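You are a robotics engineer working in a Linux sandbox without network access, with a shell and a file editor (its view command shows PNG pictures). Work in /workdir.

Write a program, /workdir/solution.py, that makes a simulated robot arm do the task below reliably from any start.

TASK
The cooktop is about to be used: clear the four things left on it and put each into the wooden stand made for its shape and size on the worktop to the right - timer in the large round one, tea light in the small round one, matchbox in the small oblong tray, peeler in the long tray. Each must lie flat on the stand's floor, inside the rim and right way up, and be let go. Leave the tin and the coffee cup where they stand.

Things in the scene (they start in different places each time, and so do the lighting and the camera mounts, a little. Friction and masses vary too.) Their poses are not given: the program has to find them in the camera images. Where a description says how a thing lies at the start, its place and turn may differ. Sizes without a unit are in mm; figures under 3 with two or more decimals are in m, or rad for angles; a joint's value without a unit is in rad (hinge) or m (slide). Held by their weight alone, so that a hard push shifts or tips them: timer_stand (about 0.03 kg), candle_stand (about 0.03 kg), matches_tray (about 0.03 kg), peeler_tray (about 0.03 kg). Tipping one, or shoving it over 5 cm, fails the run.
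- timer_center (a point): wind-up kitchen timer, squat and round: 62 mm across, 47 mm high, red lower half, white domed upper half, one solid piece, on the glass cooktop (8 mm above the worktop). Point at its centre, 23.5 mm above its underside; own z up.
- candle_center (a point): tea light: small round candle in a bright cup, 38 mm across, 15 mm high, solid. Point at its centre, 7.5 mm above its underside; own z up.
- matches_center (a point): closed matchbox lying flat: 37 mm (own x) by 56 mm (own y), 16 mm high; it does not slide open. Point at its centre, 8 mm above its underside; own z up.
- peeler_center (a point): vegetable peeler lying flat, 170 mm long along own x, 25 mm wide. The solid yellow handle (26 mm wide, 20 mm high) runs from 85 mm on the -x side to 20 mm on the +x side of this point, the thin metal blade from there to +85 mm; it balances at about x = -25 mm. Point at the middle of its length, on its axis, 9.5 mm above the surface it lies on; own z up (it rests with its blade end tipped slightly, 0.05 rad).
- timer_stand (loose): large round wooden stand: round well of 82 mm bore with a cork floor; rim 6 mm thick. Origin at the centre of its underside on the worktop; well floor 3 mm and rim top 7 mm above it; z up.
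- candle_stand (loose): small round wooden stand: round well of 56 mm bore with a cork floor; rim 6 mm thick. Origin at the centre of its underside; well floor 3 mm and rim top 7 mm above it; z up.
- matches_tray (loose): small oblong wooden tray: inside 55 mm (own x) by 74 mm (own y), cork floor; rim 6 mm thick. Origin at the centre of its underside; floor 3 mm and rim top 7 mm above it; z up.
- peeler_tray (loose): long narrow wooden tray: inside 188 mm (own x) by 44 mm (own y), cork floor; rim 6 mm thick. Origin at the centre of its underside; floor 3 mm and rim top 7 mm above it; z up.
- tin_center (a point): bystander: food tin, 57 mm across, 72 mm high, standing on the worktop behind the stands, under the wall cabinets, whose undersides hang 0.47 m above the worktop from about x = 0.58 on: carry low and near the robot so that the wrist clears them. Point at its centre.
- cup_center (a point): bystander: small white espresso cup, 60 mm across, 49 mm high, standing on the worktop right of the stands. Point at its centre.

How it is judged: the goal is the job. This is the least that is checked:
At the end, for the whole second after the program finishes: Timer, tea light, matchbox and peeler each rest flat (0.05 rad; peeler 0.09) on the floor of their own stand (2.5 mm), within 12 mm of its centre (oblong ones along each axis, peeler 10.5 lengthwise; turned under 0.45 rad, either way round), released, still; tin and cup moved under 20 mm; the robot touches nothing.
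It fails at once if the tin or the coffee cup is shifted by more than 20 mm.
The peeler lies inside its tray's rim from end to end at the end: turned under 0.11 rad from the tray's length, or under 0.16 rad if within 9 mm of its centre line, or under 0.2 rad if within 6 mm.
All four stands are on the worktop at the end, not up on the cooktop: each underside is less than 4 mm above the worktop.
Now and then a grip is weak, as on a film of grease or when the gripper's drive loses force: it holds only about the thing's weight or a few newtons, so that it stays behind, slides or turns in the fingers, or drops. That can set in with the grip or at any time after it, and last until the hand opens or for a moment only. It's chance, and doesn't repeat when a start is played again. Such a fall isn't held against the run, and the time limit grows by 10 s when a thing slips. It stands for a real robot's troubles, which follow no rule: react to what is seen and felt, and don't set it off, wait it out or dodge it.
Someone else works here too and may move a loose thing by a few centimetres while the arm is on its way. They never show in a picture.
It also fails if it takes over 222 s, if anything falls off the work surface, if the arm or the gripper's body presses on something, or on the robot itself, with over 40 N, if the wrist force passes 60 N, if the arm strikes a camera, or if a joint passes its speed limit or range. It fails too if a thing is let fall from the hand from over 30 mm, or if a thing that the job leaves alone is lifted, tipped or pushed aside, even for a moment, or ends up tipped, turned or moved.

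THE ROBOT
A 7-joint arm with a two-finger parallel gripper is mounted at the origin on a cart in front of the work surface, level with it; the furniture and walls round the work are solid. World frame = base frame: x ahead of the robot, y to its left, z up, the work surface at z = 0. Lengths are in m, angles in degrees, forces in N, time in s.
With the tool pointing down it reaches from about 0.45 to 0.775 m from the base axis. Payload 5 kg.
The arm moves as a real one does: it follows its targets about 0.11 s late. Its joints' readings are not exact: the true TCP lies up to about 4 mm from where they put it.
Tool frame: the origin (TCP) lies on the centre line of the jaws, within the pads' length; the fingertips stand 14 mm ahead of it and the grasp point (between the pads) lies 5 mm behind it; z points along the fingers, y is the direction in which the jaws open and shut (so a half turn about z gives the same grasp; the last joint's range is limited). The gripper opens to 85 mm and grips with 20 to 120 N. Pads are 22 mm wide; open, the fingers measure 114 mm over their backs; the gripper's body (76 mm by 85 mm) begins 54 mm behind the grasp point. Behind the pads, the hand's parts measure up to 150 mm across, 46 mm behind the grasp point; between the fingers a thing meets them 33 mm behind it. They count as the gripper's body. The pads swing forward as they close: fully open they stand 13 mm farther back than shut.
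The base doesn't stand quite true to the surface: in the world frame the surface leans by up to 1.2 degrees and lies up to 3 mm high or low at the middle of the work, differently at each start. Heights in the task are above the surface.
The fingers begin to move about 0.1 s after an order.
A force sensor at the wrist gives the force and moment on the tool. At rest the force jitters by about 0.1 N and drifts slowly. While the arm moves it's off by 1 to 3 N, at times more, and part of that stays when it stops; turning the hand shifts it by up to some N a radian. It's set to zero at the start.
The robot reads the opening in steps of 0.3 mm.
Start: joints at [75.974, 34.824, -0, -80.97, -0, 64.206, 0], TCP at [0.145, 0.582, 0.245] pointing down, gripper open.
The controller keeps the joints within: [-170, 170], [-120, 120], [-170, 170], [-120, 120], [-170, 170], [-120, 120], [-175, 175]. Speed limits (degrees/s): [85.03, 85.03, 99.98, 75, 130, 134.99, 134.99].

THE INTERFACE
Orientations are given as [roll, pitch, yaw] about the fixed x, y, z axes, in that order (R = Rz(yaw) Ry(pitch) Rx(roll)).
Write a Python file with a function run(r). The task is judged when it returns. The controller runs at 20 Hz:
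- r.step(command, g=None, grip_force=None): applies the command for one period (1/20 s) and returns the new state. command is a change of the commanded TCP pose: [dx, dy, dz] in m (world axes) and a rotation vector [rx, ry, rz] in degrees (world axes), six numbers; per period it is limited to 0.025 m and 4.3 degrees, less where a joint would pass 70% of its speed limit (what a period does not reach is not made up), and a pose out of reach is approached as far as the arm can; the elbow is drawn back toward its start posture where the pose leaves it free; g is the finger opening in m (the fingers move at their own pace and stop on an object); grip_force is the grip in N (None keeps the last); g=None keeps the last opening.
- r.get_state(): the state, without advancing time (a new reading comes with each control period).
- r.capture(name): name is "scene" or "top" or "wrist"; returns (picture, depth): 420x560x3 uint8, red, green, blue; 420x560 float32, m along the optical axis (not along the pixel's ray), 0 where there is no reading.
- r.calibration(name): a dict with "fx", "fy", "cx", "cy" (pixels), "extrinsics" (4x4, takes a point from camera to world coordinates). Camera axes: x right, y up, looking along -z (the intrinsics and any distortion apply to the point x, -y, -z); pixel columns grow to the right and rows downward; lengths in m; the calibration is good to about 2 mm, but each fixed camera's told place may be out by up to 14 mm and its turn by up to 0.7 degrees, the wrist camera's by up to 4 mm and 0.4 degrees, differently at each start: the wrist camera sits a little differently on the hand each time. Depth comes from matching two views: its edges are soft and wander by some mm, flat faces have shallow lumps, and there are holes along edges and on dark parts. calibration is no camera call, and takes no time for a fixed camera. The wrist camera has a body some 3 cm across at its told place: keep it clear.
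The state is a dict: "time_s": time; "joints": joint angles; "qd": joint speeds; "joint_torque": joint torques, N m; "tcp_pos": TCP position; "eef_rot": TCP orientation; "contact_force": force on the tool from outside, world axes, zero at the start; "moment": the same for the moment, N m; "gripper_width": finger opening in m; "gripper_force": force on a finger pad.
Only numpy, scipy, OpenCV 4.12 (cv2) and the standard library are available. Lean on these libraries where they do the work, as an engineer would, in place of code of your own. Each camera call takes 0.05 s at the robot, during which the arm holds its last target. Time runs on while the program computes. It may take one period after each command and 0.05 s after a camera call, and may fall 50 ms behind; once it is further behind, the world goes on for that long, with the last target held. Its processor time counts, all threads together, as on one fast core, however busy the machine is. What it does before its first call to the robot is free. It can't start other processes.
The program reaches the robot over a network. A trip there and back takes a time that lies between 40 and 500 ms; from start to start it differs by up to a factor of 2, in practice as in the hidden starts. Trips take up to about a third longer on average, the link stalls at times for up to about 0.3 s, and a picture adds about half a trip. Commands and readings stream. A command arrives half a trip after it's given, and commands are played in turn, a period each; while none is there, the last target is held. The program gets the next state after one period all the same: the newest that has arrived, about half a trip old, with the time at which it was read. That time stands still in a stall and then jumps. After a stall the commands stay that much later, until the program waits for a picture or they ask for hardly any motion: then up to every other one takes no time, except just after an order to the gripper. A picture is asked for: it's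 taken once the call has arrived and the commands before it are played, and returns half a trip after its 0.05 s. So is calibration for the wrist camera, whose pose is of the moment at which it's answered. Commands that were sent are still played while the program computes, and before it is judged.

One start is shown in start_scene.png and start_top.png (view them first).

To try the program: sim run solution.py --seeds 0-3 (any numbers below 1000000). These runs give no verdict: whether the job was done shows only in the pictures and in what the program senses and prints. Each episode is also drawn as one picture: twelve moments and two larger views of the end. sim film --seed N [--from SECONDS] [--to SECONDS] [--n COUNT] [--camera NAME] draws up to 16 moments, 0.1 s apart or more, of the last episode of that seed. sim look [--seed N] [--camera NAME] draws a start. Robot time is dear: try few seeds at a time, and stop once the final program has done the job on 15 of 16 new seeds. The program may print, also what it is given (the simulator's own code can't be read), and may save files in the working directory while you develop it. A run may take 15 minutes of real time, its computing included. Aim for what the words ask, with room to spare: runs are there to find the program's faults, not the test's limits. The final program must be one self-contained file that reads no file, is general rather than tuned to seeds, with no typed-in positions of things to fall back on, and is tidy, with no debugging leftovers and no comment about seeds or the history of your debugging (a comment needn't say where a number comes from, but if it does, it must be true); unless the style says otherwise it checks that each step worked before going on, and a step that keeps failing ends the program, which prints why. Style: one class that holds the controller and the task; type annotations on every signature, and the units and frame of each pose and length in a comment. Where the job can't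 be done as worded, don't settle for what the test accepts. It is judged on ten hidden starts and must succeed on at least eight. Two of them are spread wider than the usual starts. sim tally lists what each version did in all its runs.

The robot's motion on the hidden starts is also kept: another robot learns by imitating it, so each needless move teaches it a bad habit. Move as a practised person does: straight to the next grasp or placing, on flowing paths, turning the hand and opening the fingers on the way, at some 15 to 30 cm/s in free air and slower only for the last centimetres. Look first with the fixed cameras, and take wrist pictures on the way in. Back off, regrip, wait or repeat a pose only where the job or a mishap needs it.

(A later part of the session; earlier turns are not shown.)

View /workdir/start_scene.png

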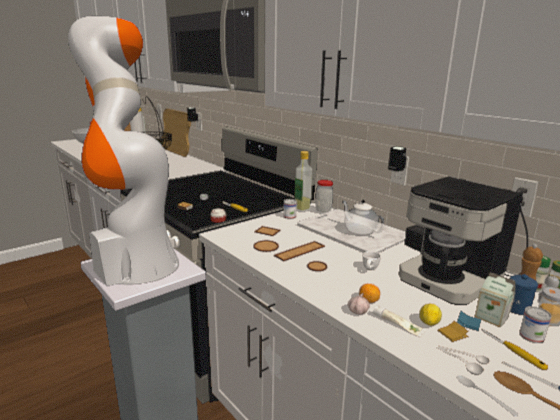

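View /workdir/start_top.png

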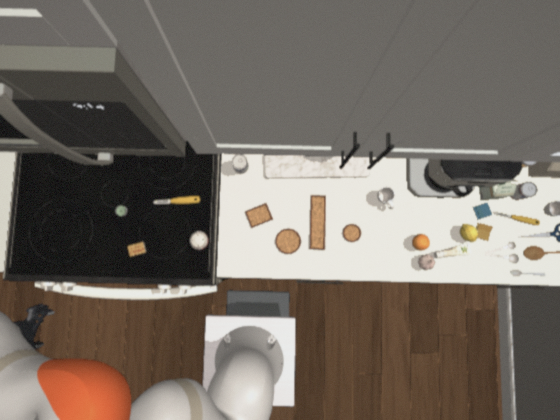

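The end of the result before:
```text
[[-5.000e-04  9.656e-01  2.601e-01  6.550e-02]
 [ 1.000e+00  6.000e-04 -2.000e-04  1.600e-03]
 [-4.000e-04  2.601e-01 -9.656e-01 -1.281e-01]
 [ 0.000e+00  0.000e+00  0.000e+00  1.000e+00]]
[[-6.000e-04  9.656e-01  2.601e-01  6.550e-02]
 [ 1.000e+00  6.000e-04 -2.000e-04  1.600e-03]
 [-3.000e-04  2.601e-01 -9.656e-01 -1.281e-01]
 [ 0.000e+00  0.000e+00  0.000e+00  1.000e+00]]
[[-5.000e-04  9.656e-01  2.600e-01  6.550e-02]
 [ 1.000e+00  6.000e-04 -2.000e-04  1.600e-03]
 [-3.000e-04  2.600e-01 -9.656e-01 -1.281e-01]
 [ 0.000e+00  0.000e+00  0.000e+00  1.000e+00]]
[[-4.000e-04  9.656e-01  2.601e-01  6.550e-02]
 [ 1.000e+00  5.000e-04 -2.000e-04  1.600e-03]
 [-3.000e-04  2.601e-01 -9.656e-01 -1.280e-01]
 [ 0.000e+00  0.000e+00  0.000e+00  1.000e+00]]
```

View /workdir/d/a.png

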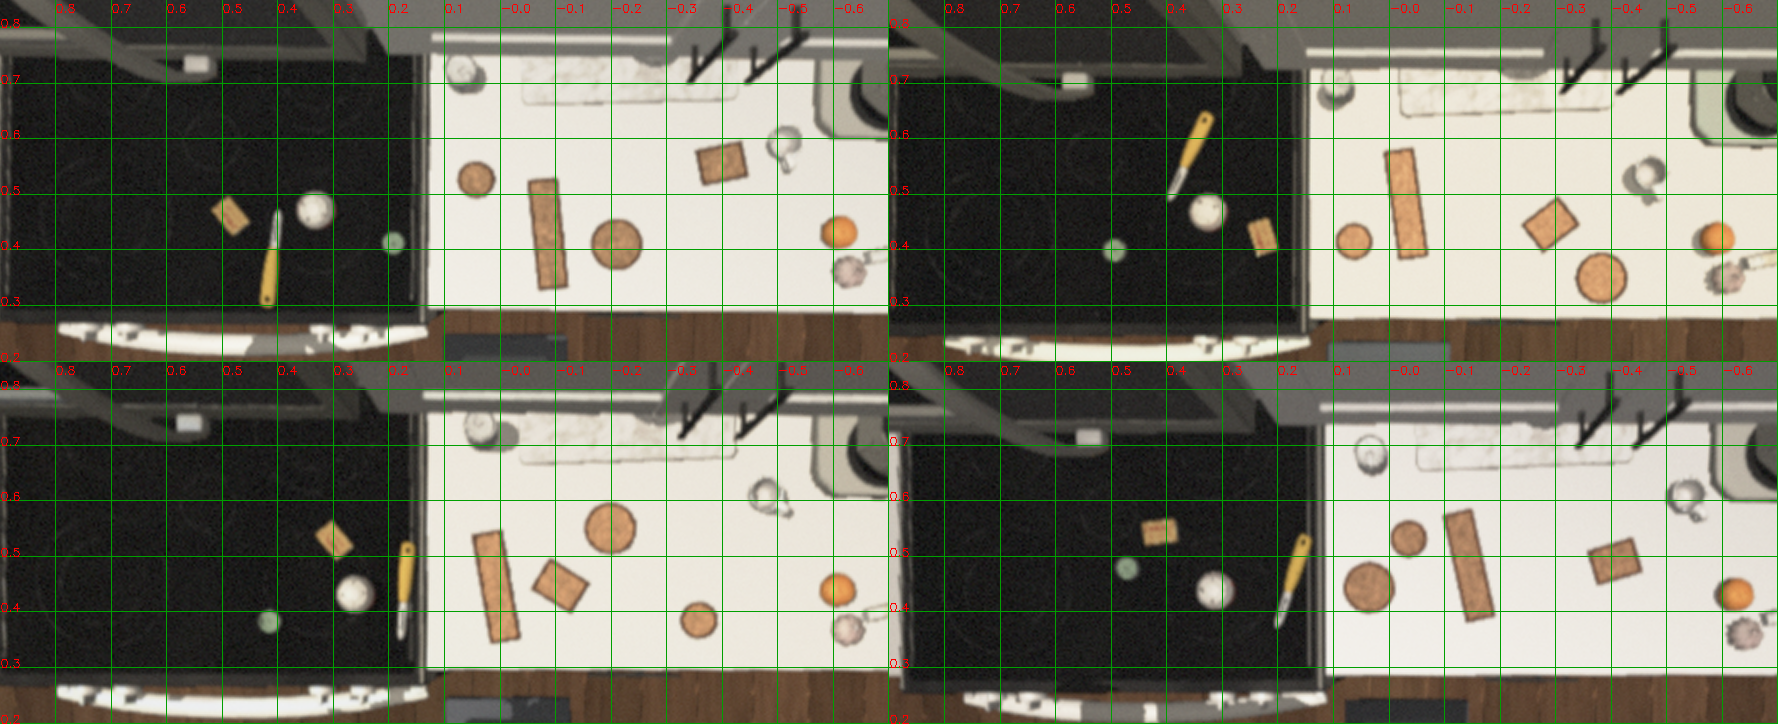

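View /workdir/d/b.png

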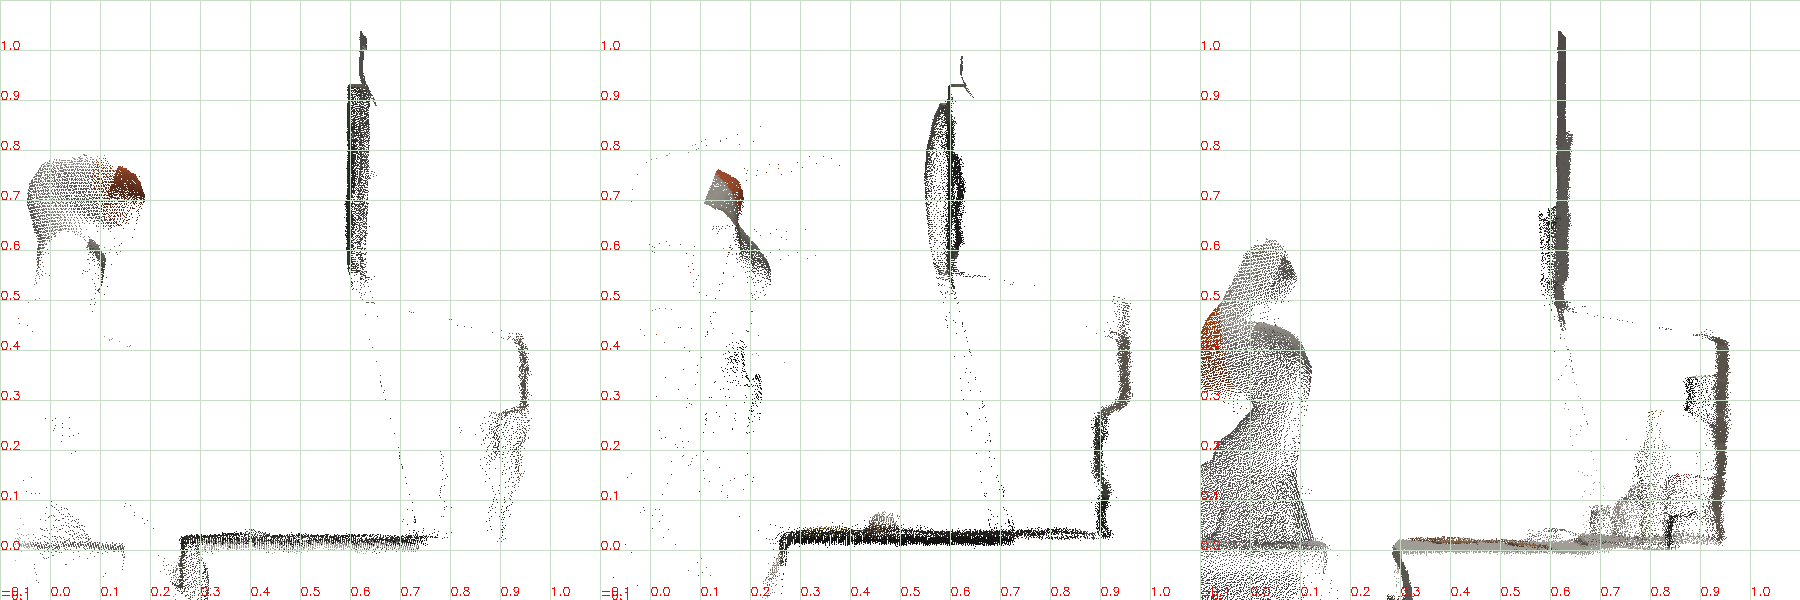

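```bash
cd /workdir; cat > probe2.py <<'E'
import numpy as np, pickle, cv2
from scipy.spatial.transform import Rotation as Ro
def run(r):
    log={'caps':[],'st':[]}
    c=r.calibration('top'); im,d=r.capture('top'); cw=r.calibration('wrist'); s=r.get_state()
    log['top']=(im,d,c); log['cw']=(cw,s); log['caps'].append((*r.capture('wrist'),r.get_state(),cw))
    X,Y=np.meshgrid(np.arange(.64,.305,-.002),np.arange(.65,-.48,-.002),indexing='ij')
    P=(np.stack([X,Y,0*X],-1)-c['extrinsics'][:3,3])@c['extrinsics'][:3,:3]
    u=c['cx']+c['fx']*P[...,0]/-P[...,2]; v=c['cy']-c['fy']*P[...,1]/-P[...,2]
    a=cv2.remap(im,u.astype('f4'),v.astype('f4'),cv2.INTER_LINEAR); h=cv2.cvtColor(a,cv2.COLOR_RGB2HSV)
    m=((Y>.165)&(h[...,2]>100))|((Y<.12)&(h[...,1]>70))
    n,l,st,ce=cv2.connectedComponentsWithStats(m.astype('u1'))
    pts=sorted([(X[l==i].mean(),Y[l==i].mean()) for i in range(1,n) if st[i,4]>150],key=lambda p:-p[1]); print(pts)
    cmd=s['tcp_pos'].copy(); yaw=s['eef_rot'][2]
    def go(p,y1,g):
        nonlocal cmd,yaw
        p0=cmd.copy(); y0=yaw; N=int(max(np.linalg.norm(p-p0)/.15,abs(y1-y0)/40,.8)*20)
        for i in range(1,N+1):
            t=i/N; w=t*t*(3-2*t); q=p0+(p-p0)*w; y=y0+(y1-y0)*w
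            st=r.step([*(q-cmd),0,0,y-yaw],g); cmd=q; yaw=y; log['st'].append((cmd.copy(),yaw,g,st))
    for k,p in enumerate(pts):
        g=[.085,.06,.05,.07][k%4]
        go(np.array([min(max(p[0],.44 if abs(p[1])<.15 else 0),.52),p[1],.09]),[40,0,20,0,0,-30,-60,0,0,0][k],g)
        for i in range(2): log['st'].append((cmd.copy(),yaw,g,r.step([0]*6)))
        im,d=r.capture('wrist'); s=r.get_state(); c2=r.calibration('wrist'); log['caps'].append((im,d,s,c2))
        print(np.round((s['tcp_pos']-cmd)*1e3,2),np.round((r.get_state()['tcp_pos']-cmd)*1e3,2),s['eef_rot'],s['joints'].round(1),s['gripper_width'])
    for i in range(30): log['st'].append((cmd.copy(),yaw,0,r.step([0]*6,0.)))
    log['caps'].append((*r.capture('wrist'),r.get_state(),r.calibration('wrist')))
    k=int(abs(c['extrinsics'][0][3])*1e7)%100000
    pickle.dump(log,open(f'/workdir/d/h_{k}.pkl','wb')); print(k)
E
sim run probe2.py --seeds 1-4
cat > v3.py <<'E'
import pickle,glob,numpy as np,cv2,sys
for j,f in enumerate(sorted(glob.glob('d/h_*'))):
    o=pickle.load(open(f,'rb')); t=[]
    for im,d,s,c in o['caps'][1:9]:
        v,u=np.mgrid[:420,:560]
        P=np.stack([(u-c['cx'])/c['fx']*d,-(v-c['cy'])/c['fy']*d,-d],-1)@c['extrinsics'][:3,:3].T+c['extrinsics'][:3,3]
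        z=cv2.applyColorMap(np.clip((P[...,2]+.01)/.05*255,0,255).astype(np.uint8),cv2.COLORMAP_JET); z[d==0]=0
        t.append(np.vstack([im[...,::-1],z]))
    while len(t)<8:t.append(t[0]*0)
    cv2.imwrite(f'd/h{j}.png',np.vstack([np.hstack(t[:4]),np.hstack(t[4:])])); print(j,f)
E
python3 v3.py
```

```text
seed 1: ran (25.17 s)
  peaks (forces smoothed over 0.04 s; joint_speed as a share of its limit): {'wrist_N': 3.37, 'joint_speed': 0.45}
  printed:
    [(np.float64(0.40002867383512525), np.float64(0.49501075268817196)), (np.float64(0.5761031833150383), np.float64(0.35760482985729947)), (np.float64(0.46887944890929956), np.float64(0.32612169919632583)), (np.float64(0.42454858934169254), np.float64(0.22792476489028177)), (np.float64(0.4159717948717947), np.float64(0.06371794871794823)), (np.float64(0.48381558028616845), np.float64(-0.029913354531002172)), (np.float64(0.44660457774269907), np.float64(-0.290296764009472)), (np.float64(0.35000255102040795), np.float64(-0.38217474489796005))]
    [ 0.03 -0.05 -0.02] [-0.04  0.04 -0.03] [1.79996588e+02 4.86204178e-03 3.99933185e+01] [ 54.6  50.8  -5.7 -78.2   5.7  51.3   7.4] 0.084952
    [-0.    0.02 -0.01] [-0.01  0.06 -0.01] [ 1.79999701e+02 -1.95517369e-03  1.68472287e-03] [ 41.1  50.6 -10.6 -79.3  10.5  51.1  27.7] 0.059982999999999995
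    [ 0.03 -0.06 -0.04] [-0.    0.02 -0.03] [1.79996535e+02 3.79969554e-03 1.99866249e+01] [ 37.4  44.1  -3.6 -91.7   3.6  44.3  12.2] 0.049937999999999996
    [ 0.03 -0.   -0.  ] [ 0.01  0.03 -0.01] [ 1.79999559e+02 -3.06992030e-03 -2.86326609e-03] [  33.7   36.3   -6.9 -108.     7.    36.1   22.5] 0.07002799999999999
    [-0.01  0.02 -0.04] [ 0.01  0.05 -0.01] [ 1.79999126e+02  5.83631816e-04 -2.39037828e-03] [  13.    33.1   -5.8 -114.3    5.8   32.8    3.2] 0.084952
    [ 0.01  0.04 -0.  ] [ 0.01  0.01 -0.01] [-1.79997431e+02 -2.07239187e-03 -2.99999624e+01] [   5.5   36.9  -11.5 -107.5   11.6   36.7   16.9] 0.059982999999999995
    [-0.04 -0.01 -0.01] [ 0.01  0.04 -0.02] [ 1.79998032e+02 -8.47377158e-04 -6.00051121e+01] [-23.9  41.1 -12.3 -99.   12.3  41.2  17.4] 0.049937999999999996
    [ 0.    0.03 -0.03] [ 0.    0.08 -0.04] [ 1.79999657e+02 -3.91411789e-04 -1.41727271e-03] [ -50.7   39.3    4.3 -101.6   -4.3   39.3  -44.1] 0.07002799999999999
    60693
seed 2: ran (25.68 s)
  peaks (forces smoothed over 0.04 s; joint_speed as a share of its limit): {'wrist_N': 2.99, 'joint_speed': 0.51}; upsets: ['timer was moved 19 mm at 4.0 s']
  printed:
    [(np.float64(0.38347142857142835), np.float64(0.4151357142857141)), (np.float64(0.5294740061162079), np.float64(0.2994311926605502)), (np.float64(0.43248009650180924), np.float64(0.263452352231604)), (np.float64(0.44067973856209136), np.float64(0.175166013071895)), (np.float64(0.44610348882791045), np.float64(0.0076377891023122705)), (np.float64(0.4478718354430378), np.float64(-0.10769303797468419)), (np.float64(0.5510076433121018), np.float64(-0.19820764331210267)), (np.float64(0.3860494791666665), np.float64(-0.3573828125000009))]
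    [-0.04 -0.01 -0.  ] [-0.02 -0.03 -0.  ] [1.79999723e+02 3.18010125e-03 3.99975160e+01] [ 51.5  43.6  -6.  -92.9   6.   43.8   2.8] 0.084952
    [ 0.01 -0.05  0.01] [-0.02  0.04  0.01] [ 1.79997678e+02 -6.03589143e-04 -7.91291543e-03] [ 37.4  47.4 -11.3 -85.9  11.3  47.8  22.1] 0.059982999999999995
    [0.03 0.03 0.03] [-0.01  0.02  0.04] [-1.79999898e+02 -3.20011256e-03  1.99984229e+01] [  34.5   38.2   -4.2 -103.7    4.2   38.2    8. ] 0.049937999999999996
    [ 0.01 -0.   -0.  ] [-0.01  0.01  0.02] [ 1.79998827e+02  5.51645027e-04 -4.87001263e-03] [  27.8   35.7   -7.7 -109.3    7.7   35.5   15.2] 0.07002799999999999
    [-0.   -0.    0.02] [-0.02  0.03  0.  ] [-1.79999819e+02  1.31489635e-03 -2.59585622e-03] [   6.2   33.3   -6.4 -114.1    6.4   33.    -4.5] 0.084952
    [-0.02  0.02  0.02] [ 0.04 -0.03  0.04] [-1.79999392e+02  2.98494468e-03 -3.00021838e+01] [  -3.7   34.9  -12.2 -111.7   12.3   34.7    6.1] 0.059982999999999995
    [-0.   -0.01  0.01] [ 0.04 -0.02  0.04] [-1.79998769e+02  1.87858729e-03 -6.00098044e+01] [ -9.6  43.7 -15.8 -94.5  15.8  43.9  27.3] 0.049937999999999996
    [0.05 0.04 0.04] [-0.02 -0.    0.02] [-1.79999625e+02 -3.46939996e-03  3.71418736e-03] [ -44.5   39.9    2.3 -100.2   -2.2   39.9  -41. ] 0.07002799999999999
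    20617
seed 3: ran (26.0 s)
  peaks (forces smoothed over 0.04 s; joint_speed as a share of its limit): {'wrist_N': 3.07, 'joint_speed': 0.6}; upsets: ['timer was moved 25 mm at 3.4 s']
  printed:
    [(np.float64(0.47951724137931023), np.float64(0.4722988505747125)), (np.float64(0.5448779714738509), np.float64(0.4131220285261488)), (np.float64(0.4390926143024617), np.float64(0.3137327080890971)), (np.float64(0.4441903171953254), np.float64(0.18199332220367237)), (np.float64(0.44443986710963446), np.float64(0.03626578073089649)), (np.float64(0.5327028493894165), np.float64(-0.03486024423337915)), (np.float64(0.4843988510463684), np.float64(-0.1433656134591718)), (np.float64(0.49179474548440055), np.float64(-0.4059376026272587))]
    [0.06 0.04 0.1 ] [0.03 0.02 0.04] [ 1.79999979e+02 -6.24478761e-03  3.99946119e+01] [ 47.5  54.9  -5.3 -69.6   5.2  55.6   1.5] 0.084952
    [ 0.04 -0.03  0.  ] [ 0.07 -0.02  0.07] [ 1.79997321e+02  1.39135686e-03 -2.98139542e-03] [ 44.4  54.2 -10.5 -71.8  10.4  54.9  32.3] 0.059982999999999995
    [0.01 0.03 0.02] [0.04 0.04 0.06] [1.79998875e+02 2.83643648e-03 2.00001879e+01] [ 38.1  41.2  -3.4 -97.7   3.4  41.3  12.9] 0.049937999999999996
    [ 0.06 -0.04  0.06] [0.01 0.01 0.04] [ 1.79996808e+02 -3.96883640e-03 -5.73097594e-03] [  27.6   36.1   -6.8 -108.3    6.8   35.9   16.6] 0.07002799999999999
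    [0.03 0.03 0.06] [0.01 0.   0.05] [-1.79998128e+02  2.30899946e-05 -3.57277960e-03] [ 9.100e+00  3.320e+01 -5.500e+00 -1.141e+02  5.500e+00  3.290e+01
     -1.000e-01] 0.084952
    [-0.01  0.01  0.02] [0.02 0.03 0.04] [ 1.79998145e+02  2.69131765e-03 -2.99990974e+01] [   4.3   40.   -10.8 -101.1   10.8   40.    17.6] 0.059982999999999995
    [0.02 0.01 0.05] [0.04 0.01 0.06] [-1.79998885e+02  7.77423948e-04 -6.00018768e+01] [  -5.5   38.9  -14.4 -103.9   14.4   38.9   32. ] 0.049937999999999996
    [ 0.03 -0.03  0.08] [ 0.01 -0.03  0.07] [ 1.79995656e+02 -2.85254083e-03 -6.03395265e-03] [-41.4  50.8   3.  -77.9  -3.   51.4 -37.6] 0.07002799999999999
    38637
seed 4: ran (22.92 s)
  peaks (forces smoothed over 0.04 s; joint_speed as a share of its limit): {'wrist_N': 3.34, 'joint_speed': 0.49}
  printed:
    [(np.float64(0.3406576271186438), np.float64(0.356766101694915)), (np.float64(0.4888774583963691), np.float64(0.3458487140695913)), (np.float64(0.4021167048054918), np.float64(0.2941853546910752)), (np.float64(0.5282313203684749), np.float64(0.2290481064483108)), (np.float64(0.4724418011894646), np.float64(0.04280458793542854)), (np.float64(0.44510750507099384), np.float64(-0.11201893171061593)), (np.float64(0.5085333333333332), np.float64(-0.23298902953586573)), (np.float64(0.34972899728997264), np.float64(-0.34565311653116615))]
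    [0.02 0.   0.  ] [0.01 0.01 0.02] [-1.79999614e+02  1.57465010e-03  3.99975678e+01] [  51.2   37.2   -6.3 -106.     6.3   37.1    1.1] 0.084952
    [ 0.09 -0.09  0.01] [0.03 0.02 0.02] [ 1.79996893e+02 -4.23513542e-03 -3.66285405e-03] [ 43.4  47.4 -12.3 -86.2  12.2  47.8  26.8] 0.059982999999999995
    [ 0.05 -0.04  0.02] [ 0.04 -0.04  0.  ] [1.79995855e+02 9.12542024e-04 1.99944386e+01] [  40.    37.6   -4.9 -105.2    4.9   37.5   12.2] 0.049937999999999996
    [ 0.05 -0.05  0.  ] [0.05 0.05 0.03] [ 1.79997311e+02 -2.24031642e-03 -2.56095627e-05] [ 29.1  44.   -7.6 -92.3   7.6  44.2  18.2] 0.07002799999999999
    [ 0.06 -0.03  0.05] [0.03 0.03 0.03] [ 1.79998309e+02 -5.22227729e-03 -4.75392215e-03] [   9.1   35.5   -4.9 -109.3    4.9   35.3    1.1] 0.084952
    [ 0.01 -0.02  0.02] [0.02 0.01 0.01] [ 1.79997360e+02  1.33151884e-04 -3.00017011e+01] [  -5.3   34.7  -11.  -111.9   11.    34.4    6.5] 0.059982999999999995
    [-0.02 -0.   -0.02] [0.03 0.01 0.01] [ 1.79997821e+02  2.00259210e-03 -5.99920852e+01] [-14.3  43.8 -14.5 -94.   14.5  44.   24.6] 0.049937999999999996
    [0.02 0.   0.01] [0.03 0.03 0.03] [1.79997296e+02 8.15772663e-04 6.37262386e-03] [ -47.1   37.     3.2 -106.3   -3.2   36.8  -42.1] 0.07002799999999999
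    33168
seed 1 drawn, picture: /workdir/pics/film_8_1.png
seed 2 drawn, picture: /workdir/pics/film_8_2.png
seed 3 drawn, picture: /workdir/pics/film_8_3.png
seed 4 drawn, picture: /workdir/pics/film_8_4.png
4 run
0 d/h_20617.pkl
1 d/h_33168.pkl
2 d/h_38637.pkl
3 d/h_60693.pkl
```

View /workdir/d/h0.png

View /workdir/d/h3.png

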